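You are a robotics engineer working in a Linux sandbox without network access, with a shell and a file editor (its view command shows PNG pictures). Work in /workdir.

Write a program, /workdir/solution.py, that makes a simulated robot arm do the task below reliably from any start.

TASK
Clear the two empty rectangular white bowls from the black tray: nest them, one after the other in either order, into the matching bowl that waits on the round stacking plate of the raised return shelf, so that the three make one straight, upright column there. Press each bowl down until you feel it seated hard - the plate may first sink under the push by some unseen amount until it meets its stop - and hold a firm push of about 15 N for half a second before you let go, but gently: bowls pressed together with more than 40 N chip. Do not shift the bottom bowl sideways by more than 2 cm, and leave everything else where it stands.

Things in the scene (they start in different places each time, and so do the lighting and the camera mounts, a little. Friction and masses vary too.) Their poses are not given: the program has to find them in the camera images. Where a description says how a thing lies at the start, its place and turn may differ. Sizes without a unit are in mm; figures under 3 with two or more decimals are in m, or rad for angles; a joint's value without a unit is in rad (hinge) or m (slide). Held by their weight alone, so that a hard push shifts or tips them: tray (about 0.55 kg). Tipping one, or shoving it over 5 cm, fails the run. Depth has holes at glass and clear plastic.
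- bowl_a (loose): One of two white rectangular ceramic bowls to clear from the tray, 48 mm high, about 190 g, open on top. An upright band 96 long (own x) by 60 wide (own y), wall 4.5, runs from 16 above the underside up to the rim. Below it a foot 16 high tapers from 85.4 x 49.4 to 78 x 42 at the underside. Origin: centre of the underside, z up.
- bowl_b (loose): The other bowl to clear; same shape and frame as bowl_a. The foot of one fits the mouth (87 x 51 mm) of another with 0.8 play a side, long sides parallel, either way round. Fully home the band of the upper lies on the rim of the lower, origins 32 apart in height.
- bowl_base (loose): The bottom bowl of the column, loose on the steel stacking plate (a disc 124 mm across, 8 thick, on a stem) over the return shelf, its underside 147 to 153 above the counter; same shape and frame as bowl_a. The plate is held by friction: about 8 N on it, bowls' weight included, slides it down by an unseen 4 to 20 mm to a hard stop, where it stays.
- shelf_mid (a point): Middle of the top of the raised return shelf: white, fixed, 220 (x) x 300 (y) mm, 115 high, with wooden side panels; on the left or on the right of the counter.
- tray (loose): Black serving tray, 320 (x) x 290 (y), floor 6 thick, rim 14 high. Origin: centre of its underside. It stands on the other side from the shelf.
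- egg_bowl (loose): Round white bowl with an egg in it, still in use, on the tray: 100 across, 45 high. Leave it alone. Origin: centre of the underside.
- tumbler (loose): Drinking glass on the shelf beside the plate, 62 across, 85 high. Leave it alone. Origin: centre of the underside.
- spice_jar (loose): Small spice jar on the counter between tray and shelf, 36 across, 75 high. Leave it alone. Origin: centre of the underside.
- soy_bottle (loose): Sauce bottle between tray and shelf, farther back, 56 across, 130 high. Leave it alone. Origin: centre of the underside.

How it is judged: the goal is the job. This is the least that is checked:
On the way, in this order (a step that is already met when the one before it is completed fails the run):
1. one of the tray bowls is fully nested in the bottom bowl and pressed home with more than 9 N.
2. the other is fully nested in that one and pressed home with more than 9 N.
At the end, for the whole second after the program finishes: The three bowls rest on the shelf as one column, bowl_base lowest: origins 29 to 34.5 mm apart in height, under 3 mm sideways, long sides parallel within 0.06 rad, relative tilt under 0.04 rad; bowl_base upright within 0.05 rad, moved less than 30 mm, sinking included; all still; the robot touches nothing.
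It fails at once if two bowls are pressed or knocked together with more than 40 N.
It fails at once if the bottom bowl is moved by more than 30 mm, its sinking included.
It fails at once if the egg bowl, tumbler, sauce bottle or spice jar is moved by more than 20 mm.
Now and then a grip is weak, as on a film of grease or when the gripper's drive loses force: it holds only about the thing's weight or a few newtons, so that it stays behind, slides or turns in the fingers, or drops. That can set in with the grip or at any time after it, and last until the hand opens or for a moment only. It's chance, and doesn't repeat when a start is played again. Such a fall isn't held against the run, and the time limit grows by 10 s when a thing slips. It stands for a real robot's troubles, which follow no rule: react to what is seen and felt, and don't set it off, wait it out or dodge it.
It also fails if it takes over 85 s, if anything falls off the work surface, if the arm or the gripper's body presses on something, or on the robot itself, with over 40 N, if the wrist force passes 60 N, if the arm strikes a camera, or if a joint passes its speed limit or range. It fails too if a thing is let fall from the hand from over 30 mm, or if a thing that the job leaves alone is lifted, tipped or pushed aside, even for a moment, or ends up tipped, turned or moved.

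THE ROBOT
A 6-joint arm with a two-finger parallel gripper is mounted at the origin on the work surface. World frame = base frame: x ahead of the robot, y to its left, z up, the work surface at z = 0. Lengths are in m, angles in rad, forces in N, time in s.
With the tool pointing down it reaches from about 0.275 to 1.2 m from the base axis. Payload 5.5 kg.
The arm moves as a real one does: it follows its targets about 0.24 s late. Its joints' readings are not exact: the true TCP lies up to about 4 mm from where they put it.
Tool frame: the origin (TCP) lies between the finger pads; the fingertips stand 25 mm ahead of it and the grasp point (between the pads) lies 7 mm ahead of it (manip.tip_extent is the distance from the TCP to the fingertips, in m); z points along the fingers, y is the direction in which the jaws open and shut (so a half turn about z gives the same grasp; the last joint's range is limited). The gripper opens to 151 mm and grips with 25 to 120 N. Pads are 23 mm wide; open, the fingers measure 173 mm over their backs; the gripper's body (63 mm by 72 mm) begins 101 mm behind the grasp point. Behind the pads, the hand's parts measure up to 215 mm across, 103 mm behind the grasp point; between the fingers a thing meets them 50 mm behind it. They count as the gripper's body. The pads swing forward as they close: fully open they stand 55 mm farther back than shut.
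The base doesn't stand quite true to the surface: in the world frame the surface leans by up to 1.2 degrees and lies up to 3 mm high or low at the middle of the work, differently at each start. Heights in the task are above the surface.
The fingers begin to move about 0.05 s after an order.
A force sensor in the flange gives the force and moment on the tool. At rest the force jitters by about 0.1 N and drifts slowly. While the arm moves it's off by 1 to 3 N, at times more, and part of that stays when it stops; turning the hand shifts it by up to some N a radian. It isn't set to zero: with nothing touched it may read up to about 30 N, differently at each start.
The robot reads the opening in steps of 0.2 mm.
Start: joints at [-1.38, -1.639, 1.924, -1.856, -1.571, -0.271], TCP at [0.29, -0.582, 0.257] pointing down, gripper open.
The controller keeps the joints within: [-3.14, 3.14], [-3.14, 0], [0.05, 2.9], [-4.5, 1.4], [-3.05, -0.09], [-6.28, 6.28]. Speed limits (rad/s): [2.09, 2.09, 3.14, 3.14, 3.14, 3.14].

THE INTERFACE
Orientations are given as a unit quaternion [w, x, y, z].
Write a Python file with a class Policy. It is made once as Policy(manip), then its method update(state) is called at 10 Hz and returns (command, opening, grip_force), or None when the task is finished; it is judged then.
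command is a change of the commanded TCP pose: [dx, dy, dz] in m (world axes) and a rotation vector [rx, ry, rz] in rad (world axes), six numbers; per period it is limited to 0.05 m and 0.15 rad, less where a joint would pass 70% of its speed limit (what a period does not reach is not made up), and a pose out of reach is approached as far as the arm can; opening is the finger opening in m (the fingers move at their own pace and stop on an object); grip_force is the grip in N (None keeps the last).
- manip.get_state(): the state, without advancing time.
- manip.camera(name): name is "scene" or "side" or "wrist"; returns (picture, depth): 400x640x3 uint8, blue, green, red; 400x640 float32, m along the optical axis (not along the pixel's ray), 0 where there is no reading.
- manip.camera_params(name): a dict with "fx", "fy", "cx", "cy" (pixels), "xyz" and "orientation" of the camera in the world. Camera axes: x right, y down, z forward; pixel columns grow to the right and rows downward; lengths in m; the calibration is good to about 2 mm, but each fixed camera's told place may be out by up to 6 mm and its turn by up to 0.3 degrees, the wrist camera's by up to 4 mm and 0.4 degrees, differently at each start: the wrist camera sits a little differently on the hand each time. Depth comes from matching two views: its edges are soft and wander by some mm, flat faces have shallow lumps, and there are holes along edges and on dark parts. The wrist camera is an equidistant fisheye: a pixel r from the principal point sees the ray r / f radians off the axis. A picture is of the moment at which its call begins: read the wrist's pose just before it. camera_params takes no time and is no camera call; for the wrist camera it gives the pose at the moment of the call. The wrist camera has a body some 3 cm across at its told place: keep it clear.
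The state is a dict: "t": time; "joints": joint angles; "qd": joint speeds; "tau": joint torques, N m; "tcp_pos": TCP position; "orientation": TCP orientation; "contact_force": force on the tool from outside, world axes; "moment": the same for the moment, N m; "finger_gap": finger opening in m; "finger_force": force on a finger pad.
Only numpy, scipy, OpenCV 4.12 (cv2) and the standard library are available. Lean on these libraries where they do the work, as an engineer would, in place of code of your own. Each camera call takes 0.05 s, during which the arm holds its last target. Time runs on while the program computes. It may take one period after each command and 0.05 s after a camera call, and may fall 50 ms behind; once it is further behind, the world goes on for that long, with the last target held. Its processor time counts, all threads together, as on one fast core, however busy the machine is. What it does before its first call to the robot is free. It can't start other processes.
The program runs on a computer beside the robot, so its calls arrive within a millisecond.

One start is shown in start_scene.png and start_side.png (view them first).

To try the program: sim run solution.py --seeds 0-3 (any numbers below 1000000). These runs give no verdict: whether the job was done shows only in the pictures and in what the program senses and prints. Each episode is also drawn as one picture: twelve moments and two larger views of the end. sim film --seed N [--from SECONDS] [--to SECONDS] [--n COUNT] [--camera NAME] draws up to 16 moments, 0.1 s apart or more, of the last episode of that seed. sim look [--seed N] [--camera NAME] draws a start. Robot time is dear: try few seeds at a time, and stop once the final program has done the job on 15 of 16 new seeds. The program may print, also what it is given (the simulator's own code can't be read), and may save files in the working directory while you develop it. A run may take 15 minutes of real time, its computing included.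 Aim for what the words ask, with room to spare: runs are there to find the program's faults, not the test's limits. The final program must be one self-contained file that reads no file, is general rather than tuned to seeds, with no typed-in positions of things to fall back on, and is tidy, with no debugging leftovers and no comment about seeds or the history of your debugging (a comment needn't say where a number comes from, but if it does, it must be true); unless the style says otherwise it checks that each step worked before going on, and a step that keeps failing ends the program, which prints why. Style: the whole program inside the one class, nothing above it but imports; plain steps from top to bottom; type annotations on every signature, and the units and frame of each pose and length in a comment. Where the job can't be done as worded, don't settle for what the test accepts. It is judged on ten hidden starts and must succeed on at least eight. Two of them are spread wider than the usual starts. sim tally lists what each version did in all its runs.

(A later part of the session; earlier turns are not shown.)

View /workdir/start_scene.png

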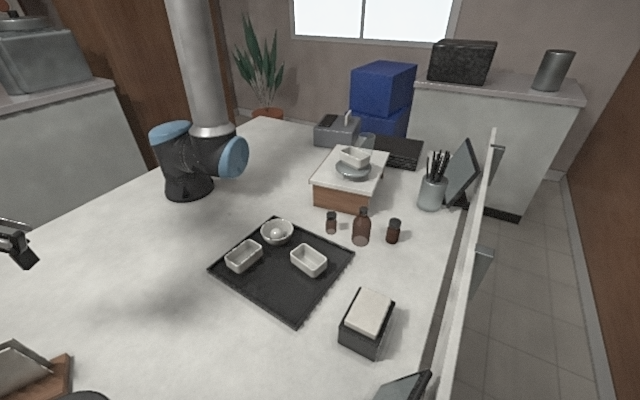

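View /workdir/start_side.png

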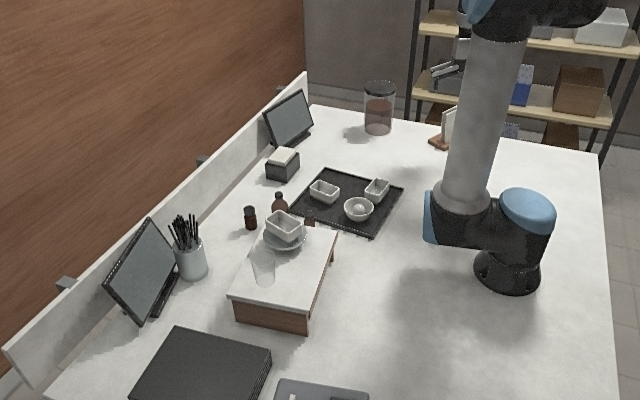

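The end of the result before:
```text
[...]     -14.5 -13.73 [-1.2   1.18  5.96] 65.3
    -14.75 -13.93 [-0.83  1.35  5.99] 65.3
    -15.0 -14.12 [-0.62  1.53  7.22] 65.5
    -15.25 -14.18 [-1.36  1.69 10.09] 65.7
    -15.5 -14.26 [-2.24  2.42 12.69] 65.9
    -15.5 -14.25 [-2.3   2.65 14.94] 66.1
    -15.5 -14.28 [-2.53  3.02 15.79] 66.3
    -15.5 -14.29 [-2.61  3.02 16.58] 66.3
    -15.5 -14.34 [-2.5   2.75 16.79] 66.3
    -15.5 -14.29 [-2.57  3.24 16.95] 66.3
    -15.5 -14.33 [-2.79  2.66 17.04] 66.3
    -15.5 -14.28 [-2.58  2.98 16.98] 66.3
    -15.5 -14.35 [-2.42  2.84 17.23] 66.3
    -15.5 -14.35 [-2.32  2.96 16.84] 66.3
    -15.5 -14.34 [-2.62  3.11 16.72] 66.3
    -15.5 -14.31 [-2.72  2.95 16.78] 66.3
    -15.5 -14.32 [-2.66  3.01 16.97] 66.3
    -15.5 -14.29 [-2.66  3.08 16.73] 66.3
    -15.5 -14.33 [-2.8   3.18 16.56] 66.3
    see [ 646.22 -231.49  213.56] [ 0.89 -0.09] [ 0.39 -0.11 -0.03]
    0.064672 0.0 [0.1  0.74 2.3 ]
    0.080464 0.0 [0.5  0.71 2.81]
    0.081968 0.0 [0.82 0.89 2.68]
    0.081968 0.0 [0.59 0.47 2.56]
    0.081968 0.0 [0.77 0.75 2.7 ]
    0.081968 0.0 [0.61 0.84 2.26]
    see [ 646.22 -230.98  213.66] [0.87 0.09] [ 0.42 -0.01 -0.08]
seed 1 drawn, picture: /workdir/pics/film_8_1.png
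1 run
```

```bash
cd /workdir; cat > solution.py <<'E'
from typing import Any, Generator, Optional

import cv2
import numpy as np
from scipy.optimize import least_squares
from scipy.spatial.transform import Rotation, Slerp


class Policy:
    """Nests the two tray bowls in the bowl on the stacking plate and presses each home.

    Units are m, rad, N and s. A pose is a 4x4 matrix, in the world frame unless said otherwise.
    Bowl frame: origin at the centre of the rim, x along the long side, z up.
    Hand frame: the tool frame turned half round its x axis, so z points up; the jaws move along y.
    A height is measured from the counter.
    """

    Steps = Generator[np.ndarray, None, Any]  # yields one arm command per period

    # Bowl, m, bowl frame.
    LENGTH, WIDTH, HEIGHT, WALL = 0.096, 0.060, 0.048, 0.0045
    CORNER = 0.010  # corner radius of the wall's centre line
    FLOOR = 0.0425  # depth of the inside floor below the rim
    PITCH = 0.032  # rise from one nested bowl to the next

    # Heights above the counter, m.
    TRAY_TOP, SHELF_TOP, PLATE_TOP, TUMBLER_TOP = 0.006, 0.115, 0.150, 0.200
    MAX_SINK = 0.020  # the most that the plate can sink, m

    LOOK_RISE = 0.060  # TCP above a rim for a close look, m
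    JAW_PLAY = 0.022  # opening beyond the bowl's size, m
    GRIP, PUSH = 60.0, 15.0  # N
    TRIES = 5

    def __init__(self, manip: Any) -> None:
        self.manip = manip
        self.state: dict = {}
        self.target = np.eye(4)  # commanded hand pose
        self.opening = self.WIDTH + self.JAW_PLAY  # m
        self.counter = np.zeros(3)  # world z of the counter = counter . (x, y, 1), m
        self.column = np.eye(4)  # pose of the column's top bowl
        self.safe_height = 0.0  # TCP height at which a carried bowl clears everything, m
        self.steps = self.run()

    def update(self, state: dict) -> Optional[tuple]:
        self.state = state
        try:
            return next(self.steps), self.opening, self.GRIP
        except StopIteration:
            print("Done: the three bowls stand as one column.")
        except RuntimeError as error:
            print(f"Stopped: {error}")
        return None

    # ------------------------------------------------------------------ the job

    def run(self) -> Steps:
        self.target = self.hand()
        clouds = self.survey()
        columns = self.find_rims(clouds, self.PLATE_TOP + self.HEIGHT)
        bowls = self.find_rims(clouds, self.TRAY_TOP + self.HEIGHT)[:2]
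        if not columns or len(bowls) < 2:
            raise RuntimeError("the fixed cameras do not show all three bowls")
        self.column = columns[0]
        self.safe_height = self.TUMBLER_TOP + self.LOOK_RISE
        yield from self.measure_column(0.0)
        for bowl in bowls:
            yield from self.add_to_column(bowl)

    def add_to_column(self, bowl: np.ndarray) -> Steps:
        """Fetches the bowl that is roughly at the given pose and presses it home on the column."""
        for _ in range(self.TRIES):
            self.safe_height = max(self.height(self.column), self.TUMBLER_TOP) + self.HEIGHT + 0.030
            seen = yield from self.look_at(bowl)
            if seen is None:
                bowl = yield from self.search()
                continue
            bowl = seen
            held = yield from self.pick(bowl, 0.0)
            if held is None:
                print("The bowl stayed behind; gripping again.")
                continue
            if (yield from self.carry(held)):
                if (yield from self.nest(held, 0.0)):
                    return
            print("The bowl slipped out of the hand; looking for it.")
            bowl = yield from self.search()
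        raise RuntimeError(f"a bowl could not be nested in {self.TRIES} tries")

    def measure_column(self, turn: float) -> Steps:
        seen = yield from self.look_at(self.column, turn)
        if seen is None:
            raise RuntimeError("the wrist camera does not find the column")
        self.column = seen

    def search(self) -> Steps:
        raise RuntimeError("lost")
        yield

    def pick(self, bowl: np.ndarray, turn: float) -> Steps:
        """Grips and lifts the bowl. Returns its pose in the hand frame, or None if it did not come."""
        grasp = yield from self.grip(bowl, turn)
        yield from self.move(self.raised(grasp, 0.025), 0.15)
        yield from self.wait(2)
        held = self.bowl_in_hand(np.linalg.inv(grasp) @ bowl)
        if held is None or abs(held[2, 3] - self.grip_depth(turn)) > 0.004:
            yield from self.move(grasp, 0.06)
            yield from self.release()
            return None
        return held

    def grip(self, bowl: np.ndarray, turn: float) -> Steps:
        """Closes the hand on the bowl, across it (turn 0) or along it. Returns the hand's pose."""
        span = self.LENGTH if turn else self.WIDTH
        self.opening = span + self.JAW_PLAY
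        grasp = self.outward(bowl @ self.pose([0, 0, -self.grip_depth(turn)], turn))
        yield from self.move(grasp, 0.15)
        yield from self.settle()
        self.opening = span - 0.012
        yield from self.wait(5)
        return grasp

    def carry(self, held: np.ndarray) -> Steps:
        """Brings the bowl (held: its pose in the hand frame) over the column; False if it is lost."""
        yield from self.travel(self.raised(self.seat(held), 0.030))
        yield from self.settle()
        return self.holding()

    def nest(self, held: np.ndarray, turn: float) -> Steps:
        """Lowers the bowl into the column, presses it home and lets go; False if it is lost."""
        held = self.bowl_in_hand(held)
        if held is None:
            return False
        zero = self.state["contact_force"]
        yield from self.move(self.raised(self.seat(held), 0.002), 0.04)
        yield from self.wait(2)
        for _ in range(self.TRIES):
            pressed = yield from self.press(held, zero)
            yield from self.release()
            top = yield from self.look_at(self.hand() @ held, turn)
            if top is None:
                return False
            if pressed:
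                self.column = top
                return True
            print("The bowl slid in the fingers under the push; gripping again.")
            zero = self.state["contact_force"] - [0, 0, 1.9]
            grasp = yield from self.grip(top, turn)
            held = self.bowl_in_hand(np.linalg.inv(grasp) @ top)
            if held is None:
                return False
        raise RuntimeError("the bowl keeps sliding in the fingers under the push")

    def press(self, held: np.ndarray, zero: np.ndarray) -> Steps:
        """Pushes down until PUSH has stood on a hard stop for 0.8 s; False if the bowl slides first.

        held is the bowl's pose in the hand frame, zero the force reading (N, world) without contact.
        """
        up = self.column[:3, 2]
        start = self.target[2, 3]  # m, world z
        firm = 0  # periods for which the push has been on target
        for period in range(200):
            push = (self.state["contact_force"] - zero) @ up
            firm = firm + 1 if abs(push - self.PUSH) < 2.5 else 0
            if period % 5 == 4 or firm > 8:
                now = self.bowl_in_hand(held)
                if now is None or now[2, 3] - held[2, 3] > 0.003:
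                    return False
            if firm > 8:
                return True
            if start - self.target[2, 3] > self.MAX_SINK + 0.012:
                break
            step = 0.00028 if push < 10.5 else (self.PUSH - push) * 1e-5  # m, downward
            yield self.command(self.pose(-step * up) @ self.target)
        raise RuntimeError("no hard stop was felt under the bowl")

    def release(self) -> Steps:
        self.opening = self.state["finger_gap"] + self.JAW_PLAY
        yield from self.wait(4)

    # ------------------------------------------------------------------ poses

    @staticmethod
    def pose(position: Any, yaw: float = 0.0) -> np.ndarray:
        result = np.eye(4)
        result[:3, :3] = Rotation.from_euler("z", yaw).as_matrix()
        result[:3, 3] = position
        return result

    @staticmethod
    def local(points: np.ndarray, frame: np.ndarray) -> np.ndarray:
        """World points (n x 3, m) in the given frame."""
        return (points - frame[:3, 3]) @ frame[:3, :3]

    def hand(self) -> np.ndarray:
        """The measured hand pose."""
        state = self.manip.get_state()
        result = self.pose(state["tcp_pos"])
        result[:3, :3] = Rotation.from_quat(state["orientation"], scalar_first=True).as_matrix() * [1, -1, -1]
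        return result

    def height(self, pose: np.ndarray) -> float:
        return pose[2, 3] - self.counter @ [pose[0, 3], pose[1, 3], 1]

    def raised(self, pose: np.ndarray, rise: float) -> np.ndarray:
        """The pose moved by rise (m) along the counter's normal."""
        return self.pose(rise * np.r_[-self.counter[:2], 1]) @ pose

    def level(self, x: float, y: float, height: float, yaw: float) -> np.ndarray:
        """An upright pose at world x, y and a height above the counter."""
        result = self.pose([x, y, self.counter @ [x, y, 1] + height], yaw)
        result[:3, :3] = Rotation.from_rotvec([self.counter[1], -self.counter[0], 0]).as_matrix() @ result[:3, :3]
        return result

    def outward(self, hand: np.ndarray) -> np.ndarray:
        """The hand pose or its half turn, whichever keeps the wrist camera away from the arm."""
        return hand if hand[:2, 0] @ hand[:2, 3] > 0 else hand @ self.pose([0, 0, 0], np.pi)

    def grip_depth(self, turn: float) -> float:
        """TCP below the rim (m) that puts the fingertips two thirds of the way down the band."""
        return 0.014 if turn else 0.005

    def seat(self, held: np.ndarray) -> np.ndarray:
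        """The hand pose at which the held bowl (pose in the hand frame) is home on the column."""
        options = [self.column @ self.pose([0, 0, self.PITCH], yaw) @ np.linalg.inv(held) for yaw in (0, np.pi)]
        return max(options, key=lambda hand: hand[:2, 0] @ hand[:2, 3])

    # ------------------------------------------------------------------ moving

    def command(self, goal: np.ndarray) -> np.ndarray:
        """The command that takes the commanded hand pose to goal."""
        turn = Rotation.from_matrix(goal[:3, :3] @ self.target[:3, :3].T).as_rotvec()
        shift = goal[:3, 3] - self.target[:3, 3]
        self.target = goal
        return np.r_[shift, turn]

    def wait(self, periods: int) -> Steps:
        for _ in range(periods):
            yield np.zeros(6)

    def settle(self) -> Steps:
        """Waits for the arm to arrive, making up for anything the controller left out."""
        for period in range(30):
            goal, hand = self.target, self.hand()
            if np.abs(goal - hand)[:3, 3].max() < 0.0005 and np.abs(goal - hand).max() < 0.004:
                return
            if period % 10 == 9:
                self.target = hand
            yield self.command(goal)
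        raise RuntimeError("the arm does not reach its target")

    def move(self, goal: np.ndarray, speed: float = 0.4) -> Steps:
        """Moves the hand smoothly to goal on an arc round the base; speed is the peak, m/s."""
        ends = [self.target, goal]
        polar = np.array([[np.hypot(*e[:2, 3]), np.arctan2(e[1, 3], e[0, 3]), e[2, 3]] for e in ends])
        attitudes = Rotation.from_euler("z", -polar[:, 1]) * Rotation.from_matrix([e[:3, :3] for e in ends])
        change = np.abs(polar[1] - polar[0])
        twist = (attitudes[0].inv() * attitudes[1]).magnitude()
        length = np.linalg.norm(change * [1, polar[:, 0].mean(), 1])
        periods = int(np.pi / 2 * max(length / speed, change[1] / 1.1, (twist + change[1]) / 1.4, 0.1) / 0.1) + 1
        zero = self.state["contact_force"]
        for share in (1 - np.cos(np.linspace(0, np.pi, periods + 1)[1:])) / 2:
            if np.linalg.norm(self.state["contact_force"] - zero) > 22:
                raise RuntimeError("the hand met something on its way")
            radius, bearing, z = polar[0] + share * (polar[1] - polar[0])
            step = self.pose([radius * np.cos(bearing), radius * np.sin(bearing), z], bearing)
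            step[:3, :3] = step[:3, :3] @ Slerp([0, 1], attitudes)(share).as_matrix()
            yield self.command(step)

    def travel(self, goal: np.ndarray) -> Steps:
        """Moves to goal, by way of the safe height unless it is close by."""
        if np.linalg.norm(goal[:2, 3] - self.target[:2, 3]) > 0.03:
            for end in (self.target, goal):
                yield from self.move(self.raised(end, max(self.safe_height - self.height(end), 0)))
        yield from self.move(goal)

    # ------------------------------------------------------------------ seeing

    def cloud(self, camera: str) -> np.ndarray:
        """A camera's depth picture as world points (n x 3, m)."""
        params = self.manip.camera_params(camera)
        depth = self.manip.camera(camera)[1]
        row, col = np.nonzero(depth)
        rays = np.c_[(col - params["cx"]) / params["fx"], (row - params["cy"]) / params["fy"], np.ones(len(row))]
        if camera == "wrist":
            angle = np.hypot(rays[:, 0], rays[:, 1]) + 1e-9
            rays[:, :2] *= (np.tan(angle) / angle)[:, None]
        attitude = Rotation.from_quat(params["orientation"], scalar_first=True).as_matrix()
        return (rays * depth[row, col, None]) @ attitude.T + params["xyz"]

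    def survey(self) -> np.ndarray:
        """Fits the counter and returns the fixed cameras' points (n x 3: world x, y and height, m)."""
        clouds, planes = [], []
        for camera in ("scene", "side"):
            points = self.cloud(camera)
            points = points[(points[:, 0] > 0.1) & (np.hypot(points[:, 0], points[:, 1]) < 1.1)]
            low = points[np.abs(points[:, 2]) < 0.035][::9]
            basis = np.c_[low[:, :2], np.ones(len(low))]
            flat = np.ones(len(low), bool)
            for tolerance in (0.012, 0.008, 0.005, 0.003, 0.003, 0.003):  # m
                plane = np.linalg.lstsq(basis[flat], low[flat, 2], rcond=None)[0]
                flat = np.abs(basis @ plane - low[:, 2]) < tolerance
            points[:, 2] -= points[:, :2] @ plane[:2] + plane[2]
            clouds.append(points)
            planes.append(plane)
        self.counter = np.mean(planes, axis=0)
        return np.vstack(clouds)

    def off_wall(self, x: np.ndarray, y: np.ndarray) -> np.ndarray:
        """Distance (m, outward positive) of bowl-frame x, y from the centre line of the wall."""
        dx = np.abs(x) - (self.LENGTH - self.WALL) / 2 + self.CORNER
        dy = np.abs(y) - (self.WIDTH - self.WALL) / 2 + self.CORNER
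        return np.hypot(np.maximum(dx, 0), np.maximum(dy, 0)) + np.minimum(np.maximum(dx, dy), 0) - self.CORNER

    def rim_share(self, rim: np.ndarray) -> float:
        """The share of the way round a bowl that the points (bowl frame, m) cover."""
        bearing = np.arctan2(rim[:, 1] / self.WIDTH, rim[:, 0] / self.LENGTH)
        return float(np.mean(np.histogram(bearing, 24, (-np.pi, np.pi))[0] > 1))

    def find_rims(self, points: np.ndarray, height: float) -> list:
        """Rough poses of bowls whose rim is near a height, best first; points: world x, y and height."""
        cell = 0.003  # m
        band = points[(points[:, 2] > height - 0.018) & (points[:, 2] < height + 0.025)]
        if len(band) < 50:
            return []
        corner = band[:, :2].min(axis=0) - 0.03  # world x, y of the first cell, m
        cells = np.round((band[:, :2] - corner) / cell).astype(int)
        filled = np.zeros(cells.max(axis=0) + 10, np.float32)
        filled[cells[:, 0], cells[:, 1]] = 1
        x, y = np.mgrid[-24:25, -24:25] * cell
        yaws = np.linspace(0, np.pi, 24, endpoint=False)
        scores = []
        for yaw in yaws:
            off = self.off_wall(x * np.cos(yaw) + y * np.sin(yaw), y * np.cos(yaw) - x * np.sin(yaw))
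            wall, inside, around = np.abs(off) < 0.004, off < -0.011, np.abs(off - 0.014) < 0.004
            template = wall / wall.sum() - inside / inside.sum() - around / around.sum()
            scores.append(cv2.filter2D(filled, -1, template, borderType=cv2.BORDER_CONSTANT))
        best = np.max(scores, axis=0)
        found = []
        for _ in range(8):
            _, score, _, (j, i) = cv2.minMaxLoc(best)
            if score < 0.25:
                break
            cv2.circle(best, (j, i), round(0.9 * self.WIDTH / cell), 0, -1)
            centre, yaw = corner + cell * np.array([i, j]), yaws[np.argmax([s[i, j] for s in scores])]
            near = self.local(band, self.pose([*centre, height], yaw))
            share = self.rim_share(near[np.abs(self.off_wall(near[:, 0], near[:, 1])) < 0.005])
            if share > 0.8:
                found.append(self.level(*centre, height, yaw))
        return found

    def fit_bowl(self, points: np.ndarray, bowl: np.ndarray) -> Optional[np.ndarray]:
        """Refines a bowl's pose on the wrist camera's world points; None if no bowl is there."""
        def floor_patch(near: np.ndarray) -> np.ndarray:
            return near[(np.abs(near[:, 0]) < 0.026) & (np.abs(near[:, 1]) < 0.009) & (near[:, 2] < 0)]

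        def misfit(change: np.ndarray, wall: np.ndarray, floor: np.ndarray) -> np.ndarray:
            turn = Rotation.from_rotvec(change[3:]).as_matrix()
            wall, floor = (wall - change[:3]) @ turn, (floor - change[:3]) @ turn
            half = self.WALL / 2
            to_wall = np.hypot(self.off_wall(wall[:, 0], wall[:, 1]), np.maximum(wall[:, 2] + half, 0)) - half
            return np.r_[to_wall, floor[:, 2] + self.FLOOR]

        points = points[np.linalg.norm(points - bowl[:3, 3], axis=1) < 0.1]
        floor = floor_patch(self.local(points, bowl))
        if len(floor) < 50:
            return None
        bowl = bowl @ self.pose([0, 0, np.median(floor[:, 2]) + self.FLOOR])
        for reach in (0.012, 0.006, 0.003):  # m
            near = self.local(points, bowl)
            off, z = self.off_wall(near[:, 0], near[:, 1]), near[:, 2]
            # Soft depth edges trail off the outside of the rim, so low points out there are left out.
            wall = near[(np.abs(off) < reach + 0.002) & (z < reach) & (z > np.where(off < 0.003, -0.024, -reach - 0.002))]
            floor = floor_patch(near[np.abs(z + self.FLOOR) < reach + 0.004])
            if len(wall) < 200 or len(floor) < 50:
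                return None
            fit = least_squares(misfit, np.zeros(6), loss="cauchy", f_scale=reach / 4, x_scale=[1, 1, 1, 25, 25, 25],
                                max_nfev=12, args=(wall[::len(wall) // 1200 + 1], floor[::len(floor) // 300 + 1]))
            change = self.pose(fit.x[:3])
            change[:3, :3] = Rotation.from_rotvec(fit.x[3:]).as_matrix()
            bowl = bowl @ change
        good = np.median(np.abs(fit.fun)) < 0.0008 and self.rim_share(wall[wall[:, 2] > -0.004]) > 0.6
        return bowl if good else None

    def look_at(self, guess: np.ndarray, turn: float = 0.0) -> Steps:
        """Hovers over a roughly known bowl and returns its exact pose, or None if it is not there."""
        rim = self.height(guess)
        view = self.level(*guess[:2, 3], rim + self.LOOK_RISE, np.arctan2(guess[1, 0], guess[0, 0]) + turn)
        yield from self.travel(self.outward(view))
        yield from self.settle()
        points = self.cloud("wrist")
        points = points[np.linalg.norm(points[:, :2] - guess[:2, 3], axis=1) < 0.11]
        heights = points - np.outer(points[:, :2] @ self.counter[:2] + self.counter[2], [0, 0, 1])
        for start in self.find_rims(heights, rim)[:1] + [guess]:
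            bowl = self.fit_bowl(points, start)
            if bowl is not None:
                return bowl
        return None

    def holding(self) -> bool:
        return self.state["finger_gap"] > self.opening + 0.005

    def bowl_in_hand(self, held: np.ndarray) -> Optional[np.ndarray]:
        """Measures the held bowl's pose in the hand frame, starting from held; None if it is gone."""
        hand = self.hand()
        bowl = self.fit_bowl(self.cloud("wrist"), hand @ held) if self.holding() else None
        return None if bowl is None else np.linalg.inv(hand) @ bowl
E
cat > dev.py <<'E'
import sys, os, pickle, time; sys.path.insert(0,'/workdir')
import numpy as np, solution
from scipy.spatial.transform import Rotation as R
np.set_printoptions(precision=1,suppress=True,linewidth=170)
def s(T): return 'None' if T is None else f"{T[:3,3]*1e3} yaw {np.degrees(np.arctan2(T[1,0],T[0,0])):.1f} tilt {T[:2,2]*57.3}"
class Policy(solution.Policy):
    def __init__(self,m):
        super().__init__(m); self.tr=[]; self.weak=False; self.inpress=False; self.frames=[]
    def update(self,st):
        self.tr.append(np.r_[st['t'],st['tcp_pos'],st['contact_force'],st['finger_gap'],st['finger_force'],self.opening])
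        closed=len(self.tr)>6 and all(r[9]<r[7]-.004 for r in self.tr[-5:])
        if closed and (st['finger_force']<45)!=self.weak:
            self.weak=not self.weak; print(f"{st['t']:.1f} WEAK={self.weak} ff={st['finger_force']:.1f} at",st['tcp_pos']*1e3)
        r=super().update(st)
        if r is None:
            self.frames.append(('end',{c:(self.manip.camera(c),self.manip.camera_params(c)) for c in('scene','side','wrist')}))
            n=f"d/r{int(time.time()*10)%10**7}.pkl"; pickle.dump((np.array(self.tr),self.frames),open('/workdir/'+n,'wb')); print(n)
        return r
    def look_at(self,g,*a):
        r=yield from super().look_at(g,*a); print(f"{self.state['t']:.1f} look",s(r),'| d',None if r is None else (r-g)[:3,3]*1e3); return r
    def bowl_in_hand(self,h):
        r=super().bowl_in_hand(h)
        if not self.inpress or r is None or abs(r-h)[:3,3].max()>.002: print(f"{self.state['t']:.1f} held",s(r),f"gap {self.state['finger_gap']*1e3:.1f} ff {self.state['finger_force']:.0f}")
        return r
    def press(self,held,zero,*a):
        self.inpress=True;n=len(self.tr)
        r=yield from super().press(held,zero,*a)
        self.inpress=False;t=np.array(self.tr[n-1:]);f=t[:,4:7]-zero
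        print(f"{self.state['t']:.1f} press {r} travel {(t[0,3]-t[-1,3])*1e3:.1f} peak {f[:,2].max():.1f} last {f[-8:,2].min():.1f}..{f[-8:,2].max():.1f} lat {np.hypot(f[:,0],f[:,1]).max():.1f} dur {t[-1,0]-t[0,0]:.1f}")
        return r
E
cat > t.py <<'E'
import pickle,numpy as np,solution,time,glob
from dev import s
class M:
    def __init__(s,o): s.o=o
    def camera(s,c): return s.o[c][0]
    def camera_params(s,c): return s.o[c][1]
for f in sorted(glob.glob('d/s*.pkl')):
    p=solution.Policy(M(pickle.load(open(f,'rb'))));t=time.process_time();c=p.survey()
    print(f,[s(b)[:34] for b in p.find_rims(c,.054)],[s(b)[:34] for b in p.find_rims(c,.198)],round(time.process_time()-t,2))
E
python3 t.py; sim run dev.py --seeds 2-5
```

```text
d/s0.pkl ['[ 499.7 -134.    58. ] yaw 0.0 til', '[ 382.7 -236.    57.2] yaw 120.0 t', '[ 835.7 -251.    54.7] yaw 0.0 til', '[ 835.7 -188.    55.5] yaw 0.0 til'] ['[505.1 276.3 207.7] yaw 150.0 tilt'] 1.1
d/s1.pkl ['[500.2 241.6  52.5] yaw 135.0 tilt', '[500.2 379.6  52.6] yaw 135.0 tilt', '[ 839.2 -247.4   46.4] yaw 0.0 til', '[ 839.2 -190.4   46.4] yaw 0.0 til'] ['[ 640.  -229.4  193.8] yaw 142.5 t'] 1.03
d/s2.pkl ['[ 395.2 -372.9   46. ] yaw 97.5 ti', '[ 500.2 -354.9   47. ] yaw 90.0 ti', '[ 836.2 -243.9   50.9] yaw -0.0 ti'] ['[598.1 321.  203.4] yaw 7.5 tilt ['] 1.03
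d/s3.pkl ['[362.4 369.2  51.7] yaw 150.0 tilt', '[362.4 243.2  51.4] yaw 82.5 tilt ', '[ 836.4 -248.8   60. ] yaw -0.0 ti', '[ 836.4 -191.8   60.1] yaw -0.0 ti'] ['[ 493.  -398.5  196.5] yaw 22.5 ti'] 1.1
d/s4.pkl ['[ 477.6 -226.2   59. ] yaw -0.0 ti', '[ 495.6 -103.2   58.6] yaw 97.5 ti', '[ 834.6 -247.2   53.7] yaw -0.0 ti', '[ 837.6 -181.2   53.6] yaw -0.0 ti'] ['[493.1 290.7 201.9] yaw 15.0 tilt '] 1.01
d/s5.pkl ['[373.8 376.1  60.7] yaw 45.0 tilt ', '[478.8 325.1  59.6] yaw 7.5 tilt [', '[ 838.8 -187.9   49.9] yaw 0.0 til'] ['[ 589.1 -364.5  191.2] yaw 157.5 t'] 1.09
seed 2: ran (43.74 s, 0.29 s of it while the program computed)
  peaks (forces smoothed over 0.04 s; joint_speed as a share of its limit): {'wrist_N': 15.16, 'joint_speed': 0.32}
  printed:
    5.3 look [593.  313.7 197. ] yaw 5.6 tilt [-0.5 -0.6] | d [-5.1 -7.2 -6.4]
    9.9 look [ 398.  -379.8   45.3] yaw 95.3 tilt [ 0.  -0.5] | d [ 2.8 -6.9 -0.7]
    12.2 held [-0.3 -0.6  4.4] yaw 179.8 tilt [-0.   0.5] gap 58.5 ff 64
    16.9 held [-0.3 -0.5  4.4] yaw 179.7 tilt [0.1 0.2] gap 58.5 ff 65
    24.6 press True travel 12.9 peak 17.4 last 16.0..17.4 lat 3.9 dur 6.2
    26.0 look [593.5 313.4 218.4] yaw 5.7 tilt [-0.6 -0.7] | d [ 0.7 -0.1  1. ]
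    30.4 look [ 503.  -361.1   45.6] yaw 87.1 tilt [ 0.1 -0.3] | d [ 2.8 -6.2 -1.4]
    32.7 held [-0.5 -0.5  4.4] yaw 179.8 tilt [0.1 0.1] gap 58.5 ff 65
    37.2 held [-0.5 -0.5  4.4] yaw 179.8 tilt [0.3 0. ] gap 58.5 ff 65
    40.9 press True travel 2.3 peak 16.4 last 14.7..16.4 lat 4.7 dur 2.2
    42.2 look [593.9 312.8 250.4] yaw 5.6 tilt [-0.3 -0.7] | d [ 0.7 -0.2  1.1]
    Done: the three bowls stand as one column.
    d/r2151177.pkl
seed 3: ran (43.89 s, 0.44 s of it while the program computed)
  peaks (forces smoothed over 0.04 s; joint_speed as a share of its limit): {'wrist_N': 15.55, 'joint_speed': 0.31}
  printed:
    2.9 look [ 491.  -402.1  192.5] yaw 21.2 tilt [-1.2 -0.4] | d [-2.1 -3.6 -4.1]
    8.9 look [366.  371.2  50.5] yaw 149.2 tilt [-1.5 -0.5] | d [ 3.6  2.  -1.2]
    11.1 held [0.  0.3 4.4] yaw -179.9 tilt [0.2 0.2] gap 58.3 ff 64
    17.2 held [-0.1  0.3  4.3] yaw 179.8 tilt [0.2 0.3] gap 58.3 ff 64
    24.6 press True travel 12.3 peak 16.9 last 15.4..16.9 lat 4.0 dur 6.1
    25.9 look [ 490.6 -402.4  214.9] yaw 21.7 tilt [-1.  -0.5] | d [ 0.1 -0.1  1.3]
    30.5 look [366.3 245.5  50.2] yaw 83.2 tilt [-0.9 -0.3] | d [ 3.9  2.3 -1.2]
    32.7 held [0.1 0.3 4.3] yaw 0.1 tilt [ 0. -0.] gap 58.3 ff 64
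    37.3 held [0.1 0.4 4.3] yaw -0.0 tilt [-0.   0.1] gap 58.3 ff 64
    41.0 press True travel 2.5 peak 17.3 last 16.1..17.3 lat 4.2 dur 2.3
    42.4 look [ 490.1 -403.   246.9] yaw 21.9 tilt [-1.  -0.5] | d [-0.  -0.3  1.2]
    Done: the three bowls stand as one column.
    d/r2151157.pkl
seed 4: ran (38.97 s, 0.32 s of it while the program computed)
  peaks (forces smoothed over 0.04 s; joint_speed as a share of its limit): {'wrist_N': 15.39, 'joint_speed': 0.33}
  printed:
    5.1 look [498.8 287.3 196.4] yaw 16.4 tilt [0.6 0. ] | d [ 5.7 -3.4 -5.5]
    8.9 look [ 485.9 -231.8   54.5] yaw -1.6 tilt [0.7 0.3] | d [ 8.3 -5.6 -4.6]
    11.2 held [-0.4  0.2  4.3] yaw 0.1 tilt [ 0.1 -0.1] gap 58.5 ff 64
    15.1 held [-0.4  0.3  4.3] yaw 0.1 tilt [0.1 0.1] gap 58.5 ff 64
    21.6 press True travel 9.7 peak 17.0 last 15.6..17.0 lat 3.2 dur 5.1
    22.9 look [499.3 287.9 221.5] yaw 16.4 tilt [ 0.6 -0.1] | d [0.3 0.6 1.3]
    26.6 look [ 504.3 -111.7   53.9] yaw 97.6 tilt [0.4 0.3] | d [ 8.7 -8.6 -4.6]
    28.9 held [-0.5  0.3  4.4] yaw -179.6 tilt [0.1 0.2] gap 58.5 ff 64
    32.6 held [-0.5  0.4  4.3] yaw -179.6 tilt [0.  0.4] gap 58.5 ff 64
    36.1 press True travel 2.7 peak 17.0 last 14.9..17.0 lat 3.4 dur 2.2
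    37.5 look [499.9 288.5 253.5] yaw 16.2 tilt [0.7 0.1] | d [0.3 0.6 1.2]
    Done: the three bowls stand as one column.
    d/r2151119.pkl
seed 5: ran (40.47 s, 0.27 s of it while the program computed)
  peaks (forces smoothed over 0.04 s; joint_speed as a share of its limit): {'wrist_N': 15.53, 'joint_speed': 0.28}
  printed:
    2.6 look [ 591.5 -371.3  186.8] yaw 163.0 tilt [-0.1 -1. ] | d [ 2.5 -6.7 -4.4]
    7.4 look [380.  378.8  57.7] yaw 41.2 tilt [-0.1 -1. ] | d [ 6.1  2.8 -3. ]
    9.8 held [-0.2 -0.7  4.2] yaw -0.3 tilt [0.1 0.1] gap 58.3 ff 65
    14.8 held [-0.2 -0.7  4.2] yaw -0.2 tilt [0.1 0.1] gap 58.3 ff 65
    21.0 press True travel 9.2 peak 16.0 last 14.6..16.0 lat 3.6 dur 4.8
    22.3 look [ 592.  -372.1  212.4] yaw 163.1 tilt [ 0. -1.] | d [ 0.5 -0.4  1.5]
    27.0 look [487.4 323.6  56.5] yaw 9.7 tilt [-0.2 -1.1] | d [ 8.6 -1.5 -3.1]
    29.3 held [ 0.  -0.7  4.2] yaw -0.6 tilt [0.3 0. ] gap 58.3 ff 65
    34.0 held [-0.  -0.7  4.2] yaw -0.6 tilt [0.3 0.3] gap 58.3 ff 65
    37.6 press True travel 2.8 peak 17.3 last 14.9..17.3 lat 4.3 dur 2.3
    39.0 look [ 592.4 -372.7  244.4] yaw 163.3 tilt [ 0.1 -1. ] | d [ 0.4 -0.   1.6]
    Done: the three bowls stand as one column.
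    d/r2151103.pkl
seed 2 drawn, picture: /workdir/pics/film_12_2.png
seed 3 drawn, picture: /workdir/pics/film_12_3.png
seed 4 drawn, picture: /workdir/pics/film_12_4.png
seed 5 drawn, picture: /workdir/pics/film_12_5.png
4 run
```

View /workdir/pics/film_12_2.png

```bash
cd /workdir; sim run dev.py --seeds 6-13 | grep -v drawn
```

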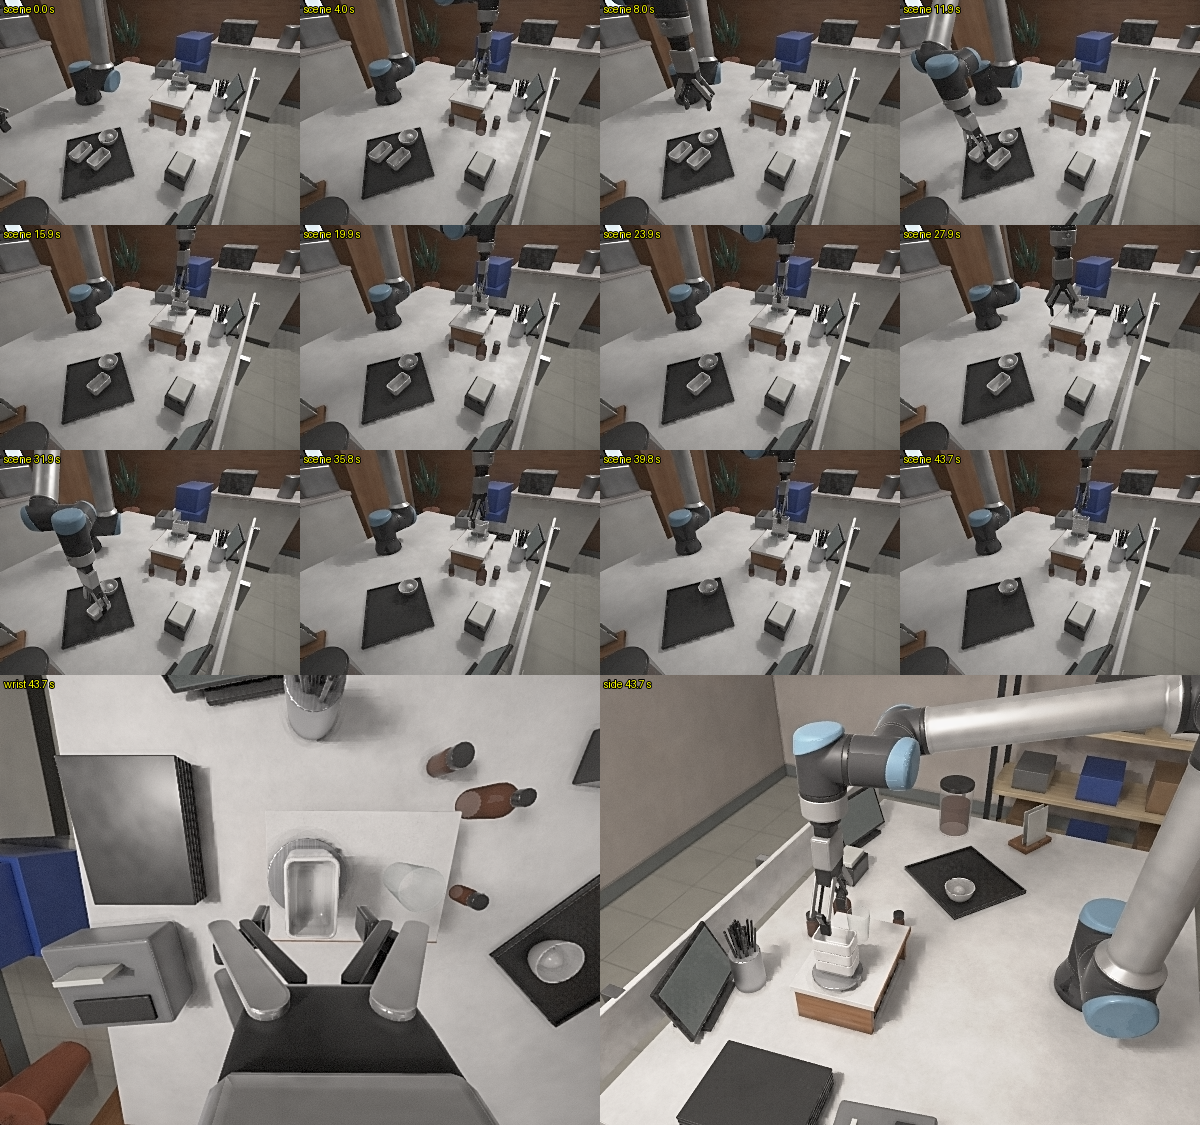

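```text
seed 6: ran (45.18 s, 0.48 s of it while the program computed)
  peaks (forces smoothed over 0.04 s; joint_speed as a share of its limit): {'wrist_N': 15.05, 'joint_speed': 0.33}
  printed:
    5.1 look [624.6 239.1 204.7] yaw 145.3 tilt [ 0.6 -0.2] | d [ 2.5 -5.3  0.7]
    10.0 look [ 482.5 -317.4   58.8] yaw 10.7 tilt [ 1.1 -0.2] | d [ 0.2 -3.7 -1.2]
    12.3 held [ 0.4 -0.7  4.1] yaw 0.1 tilt [-0.2  0. ] gap 58.1 ff 65
    17.0 held [ 0.5 -0.7  4.1] yaw -0.0 tilt [-0.1 -0. ] gap 58.1 ff 65
    25.1 press True travel 13.6 peak 16.6 last 15.4..16.6 lat 3.9 dur 6.6
    26.4 look [625.6 239.2 226. ] yaw 145.4 tilt [ 1.  -0.3] | d [0.8 0.1 1.5]
    31.4 look [ 499.  -201.2   59.2] yaw 47.1 tilt [ 1.1 -0.2] | d [ 1.6 -1.5 -1. ]
    33.6 held [ 0.5 -0.7  4.1] yaw 0.1 tilt [0.1 0.1] gap 58.1 ff 64
    38.6 held [ 0.6 -0.8  4. ] yaw -0.1 tilt [-0.1  0.2] gap 58.1 ff 64
    42.3 press True travel 3.0 peak 16.3 last 15.1..16.3 lat 3.9 dur 2.4
    43.7 look [626.5 239.5 258. ] yaw 145.5 tilt [ 0.7 -0.3] | d [0.3 0.5 1.6]
    Done: the three bowls stand as one column.
    d/r2151985.pkl
seed 7: ran (39.7 s, 0.35 s of it while the program computed)
  peaks (forces smoothed over 0.04 s; joint_speed as a share of its limit): {'wrist_N': 15.67, 'joint_speed': 0.32}
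  printed:
    2.8 look [ 498.4 -272.1  193.8] yaw 149.0 tilt [-0.4 -1. ] | d [ 2.3 -5.9 -1. ]
    6.9 look [635.2 212.1  59.7] yaw 108.6 tilt [-0.5 -0.9] | d [ 2.8 -5.  -0.4]
    9.2 held [0.3 1.2 4.1] yaw -179.8 tilt [ 0.1 -0.1] gap 58.3 ff 65
    13.5 held [0.2 1.2 4.2] yaw -179.5 tilt [ 0.1 -0.1] gap 58.3 ff 65
    21.4 press True travel 13.4 peak 16.9 last 15.9..16.9 lat 4.2 dur 6.4
    22.8 look [ 498.4 -272.6  215.2] yaw 148.8 tilt [-0.3 -1. ] | d [ 0.2 -0.2  1.3]
    26.8 look [483.9 294.6  59.8] yaw 44.2 tilt [-0.3 -0.8] | d [ 4.5 -0.5 -0.4]
    29.1 held [0.3 1.3 4.1] yaw 0.2 tilt [-0.1  0.2] gap 58.3 ff 65
    33.1 held [0.3 1.3 4.2] yaw 0.4 tilt [-0.   0.2] gap 58.3 ff 65
    36.9 press True travel 2.6 peak 17.0 last 15.8..17.0 lat 3.7 dur 2.3
    38.2 look [ 498.1 -273.3  247.3] yaw 149.0 tilt [-0.4 -1.1] | d [-0.2 -0.1  1.4]
    Done: the three bowls stand as one column.
    d/r2151913.pkl
seed 8: ran (38.53 s, 0.28 s of it while the program computed)
  peaks (forces smoothed over 0.04 s; joint_speed as a share of its limit): {'wrist_N': 15.31, 'joint_speed': 0.32}
  printed:
    4.5 look [570.8 186.1 195.6] yaw 167.0 tilt [0.4 0.3] | d [ 5.7  2.9 -1.5]
    8.3 look [ 439.7 -347.1   54.8] yaw 172.8 tilt [0.5 0.4] | d [-3.3 -1.7 -1.8]
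    10.7 held [0.3 1.4 4.3] yaw 179.8 tilt [-0.  0.] gap 58.3 ff 65
    14.7 held [0.3 1.4 4.3] yaw 179.7 tilt [0.1 0.1] gap 58.3 ff 65
    21.3 press True travel 10.0 peak 16.7 last 15.8..16.7 lat 3.9 dur 5.2
    22.7 look [571.4 186.1 220.2] yaw 167.0 tilt [0.4 0.1] | d [ 0.5 -0.1  1.2]
    26.3 look [ 460.5 -243.1   54.6] yaw 172.5 tilt [0.6 0.5] | d [-3.5  3.3 -1.3]
    28.6 held [0.3 1.4 4.4] yaw 179.6 tilt [-0.  -0.1] gap 58.3 ff 64
    32.1 held [0.3 1.4 4.4] yaw 179.7 tilt [-0.  -0.1] gap 58.3 ff 64
    35.7 press True travel 2.6 peak 16.4 last 14.9..16.4 lat 3.3 dur 2.2
    37.0 look [571.8 186.1 252.2] yaw 167.0 tilt [0.4 0.1] | d [ 0.2 -0.1  1.1]
    Done: the three bowls stand as one column.
    d/r2151894.pkl
seed 9: ran (37.17 s, 0.47 s of it while the program computed)
  peaks (forces smoothed over 0.04 s; joint_speed as a share of its limit): {'wrist_N': 16.13, 'joint_speed': 0.33}
  printed:
    2.9 look [ 503.2 -256.5  197.3] yaw 7.4 tilt [0.5 0.4] | d [ 7.1 -5.5  3.7]
    7.1 look [395.4 340.2  53. ] yaw 10.5 tilt [0.3 0.5] | d [ 3.6 -6.   3.7]
    9.4 held [-0.2 -1.6  4.2] yaw 0.1 tilt [0. 0.] gap 58.3 ff 65
    13.5 held [-0.2 -1.4  4.2] yaw 0.1 tilt [0.1 0. ] gap 58.3 ff 65
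    19.5 press True travel 7.3 peak 17.9 last 15.3..16.6 lat 4.5 dur 4.6
    20.8 look [ 504.  -256.7  224.8] yaw 7.0 tilt [0.5 0.4] | d [ 0.6 -0.3  1.2]
    24.7 look [559.5 260.5  51. ] yaw 98.5 tilt [0.9 0.1] | d [ 2.6 -4.8  3.8]
    26.9 held [-0.2 -1.5  4.3] yaw 0.1 tilt [0.  0.3] gap 58.3 ff 65
    28.0 WEAK=True ff=30.8 at [564.1 261.3 265.6]
    28.1 WEAK=False ff=60.4 at [564.  261.1 283. ]
    30.9 held [-0.5 -1.6 -2. ] yaw 0.2 tilt [-1.1 -0. ] gap 57.7 ff 71
    34.3 press True travel 2.9 peak 17.1 last 15.9..17.1 lat 4.0 dur 2.3
    35.7 look [ 504.7 -256.7  256.8] yaw 6.5 tilt [0.5 0.1] | d [ 0.4 -0.2  1.3]
    Done: the three bowls stand as one column.
    d/r2151930.pkl
seed 10: ran (43.45 s, 0.4 s of it while the program computed)
  peaks (forces smoothed over 0.04 s; joint_speed as a share of its limit): {'wrist_N': 15.84, 'joint_speed': 0.3}
  printed:
    5.6 look [446.2 365.4 199.7] yaw 84.0 tilt [ 0.8 -0.5] | d [ 1.2 -8.9 -7. ]
    9.8 look [ 572.4 -226.5   50.1] yaw 164.5 tilt [ 0.6 -0.6] | d [-1.6 -4.  -4.8]
    12.1 held [0.3 2.9 4.5] yaw 179.6 tilt [0.3 0. ] gap 58.5 ff 65
    16.2 held [0.3 3.  4.4] yaw 179.7 tilt [0.2 0.2] gap 58.5 ff 65
    22.9 press True travel 10.4 peak 17.5 last 16.2..17.5 lat 4.1 dur 5.2
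    24.2 look [446.7 365.2 224. ] yaw 83.5 tilt [ 0.8 -0.4] | d [0.2 0.  1.2]
    29.4 look [ 428.6 -246.4   52.4] yaw 83.1 tilt [ 0.8 -0. ] | d [ 1.7 -5.9 -4.4]
    31.8 held [0.  3.  4.5] yaw 179.7 tilt [ 0.2 -0.1] gap 58.5 ff 64
    37.0 held [0.1 2.9 4.4] yaw 179.6 tilt [ 0.4 -0.2] gap 58.5 ff 64
    40.6 press True travel 2.6 peak 16.4 last 15.3..16.4 lat 4.2 dur 2.2
    42.0 look [447.4 364.9 255.9] yaw 83.1 tilt [ 0.9 -0.4] | d [ 0.3 -0.1  1. ]
    Done: the three bowls stand as one column.
    d/r2152519.pkl
seed 11: ran (44.23 s, 0.38 s of it while the program computed)
  peaks (forces smoothed over 0.04 s; joint_speed as a share of its limit): {'wrist_N': 16.68, 'joint_speed': 0.37}
  printed:
    5.8 look [421.1 416.2 189.8] yaw 160.0 tilt [-0.4  0.9] | d [-3.2  0.5 -3.6]
    10.0 look [ 423.8 -218.1   50.2] yaw 101.4 tilt [0.1 0.6] | d [ 2.2  0.2 -3.1]
    12.4 held [ 0.1 -1.3  4.2] yaw 179.8 tilt [ 0.3 -0.1] gap 58.3 ff 64
    16.7 held [ 0.1 -1.2  4.1] yaw 179.7 tilt [ 0.1 -0.1] gap 58.3 ff 64
    26.5 press True travel 18.6 peak 17.4 last 16.0..17.4 lat 4.6 dur 8.4
    27.9 look [421.2 416.4 206.1] yaw 160.3 tilt [-0.5  0.4] | d [ 0.3 -0.1  1.4]
    31.6 look [ 491.  -103.7   49.9] yaw 155.4 tilt [-0.4  0.8] | d [ 0.4 -2.4 -3.1]
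    34.0 held [ 0.4 -1.2  4.1] yaw 179.8 tilt [ 0.1 -0. ] gap 58.3 ff 64
    37.8 held [ 0.4 -1.3  4.1] yaw 179.8 tilt [ 0.2 -0. ] gap 58.3 ff 64
    41.4 press True travel 2.7 peak 16.3 last 14.8..16.3 lat 4.5 dur 2.2
    42.7 look [421.1 416.8 238.1] yaw 160.7 tilt [-0.4  0.7] | d [0.2 0.2 1.1]
    Done: the three bowls stand as one column.
    d/r2152481.pkl
seed 12: ran (46.21 s, 0.46 s of it while the program computed)
  peaks (forces smoothed over 0.04 s; joint_speed as a share of its limit): {'wrist_N': 16.48, 'joint_speed': 0.33}
  printed:
    3.5 look [ 656.7 -191.5  202.7] yaw 28.1 tilt [-0.8  0.3] | d [ 1.6 -1.9  0.1]
    6.7 look [538.8 197.   53.3] yaw 20.5 tilt [-0.8  0.6] | d [ 0.2 -6.7  0.8]
    9.0 held [0.2 0.8 4.4] yaw -0.3 tilt [ 0.  -0.1] gap 58.3 ff 65
    12.2 held [0.2 0.7 4.5] yaw -0.2 tilt [-0.1  0.1] gap 58.3 ff 65
    21.0 press True travel 15.4 peak 16.8 last 16.0..16.8 lat 4.9 dur 7.3
    22.4 look [ 656.6 -191.3  221.6] yaw 28.5 tilt [-0.8  0.4] | d [0.2 0.1 1.1]
    27.1 look [660.5 250.3  53.9] yaw 123.5 tilt [-1.   0.5] | d [ 4.9 -7.5  0.3]
    28.9 WEAK=True ff=42.2 at [661.  250.3  49.4]
    29.4 held [-0.5  0.7  4.8] yaw 179.9 tilt [ 0. -0.] gap 59.0 ff 33
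    34.2 held [-0.5  0.8  4.8] yaw 179.6 tilt [-0.1 -0.1] gap 59.0 ff 33
    37.7 held [-0.6  0.7  7.5] yaw 179.9 tilt [-0.1  0. ] gap 59.2 ff 33
    38.3 held [-0.6  0.7  8.9] yaw 179.9 tilt [ 0.  -0.1] gap 59.2 ff 33
    38.3 press False travel 6.3 peak 5.2 last 4.5..5.2 lat 1.3 dur 2.6
    39.6 look [ 655.9 -191.2  253.7] yaw 28.7 tilt [-0.8  0.4] | d [-0.2 -0.1  4.8]
    The bowl slid in the fingers under the push; gripping again.
    41.4 WEAK=False ff=64.8 at [ 656.3 -191.4  249.3]
    41.4 held [0.4 0.7 4.5] yaw -0.2 tilt [0.1 0.1] gap 58.3 ff 65
    43.4 press True travel 0.1 peak 18.1 last 15.3..17.1 lat 6.0 dur 2.0
    44.7 look [ 655.8 -190.4  253.7] yaw 28.9 tilt [-0.8  0.3] | d [-0.1  0.   1. ]
    Done: the three bowls stand as one column.
    d/r2152637.pkl
seed 13: ran (40.62 s, 0.57 s of it while the program computed)
  peaks (forces smoothed over 0.04 s; joint_speed as a share of its limit): {'wrist_N': 15.98, 'joint_speed': 0.31}
  printed:
    3.6 look [ 680.4 -215.7  198.1] yaw 44.8 tilt [ 0.3 -0.1] | d [ 7.1 -1.5  3.1]
    8.0 look [657.6 253.5  54.9] yaw 164.1 tilt [ 0.3 -0. ] | d [ 6.1 -2.3  1. ]
    10.3 held [ 0.1 -1.9  4.2] yaw 179.9 tilt [0.2 0.1] gap 58.1 ff 65
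    14.6 held [ 0.  -1.8  4.2] yaw 179.6 tilt [0.  0.2] gap 58.1 ff 65
    22.4 press True travel 13.5 peak 16.0 last 15.0..16.0 lat 3.3 dur 6.4
    23.8 look [ 681.  -216.1  219.4] yaw 45.4 tilt [ 0.4 -0.3] | d [ 0.5 -0.4  1.3]
    27.7 look [478.7 310.2  57.7] yaw 106.2 tilt [ 0.6 -0.6] | d [7.2 3.3 1.3]
    30.0 held [-0.  -1.8  4.2] yaw 0.1 tilt [-0.1  0.2] gap 58.3 ff 64
    33.9 held [ 0.1 -1.9  4.3] yaw 0.3 tilt [-0.   0.2] gap 58.3 ff 65
    37.8 press True travel 2.6 peak 16.8 last 15.8..16.8 lat 4.0 dur 2.4
    39.1 look [ 681.8 -216.6  251.4] yaw 45.2 tilt [ 0.6 -0.1] | d [ 0.6 -0.3  1.6]
    Done: the three bowls stand as one column.
    d/r2152565.pkl
8 run
```

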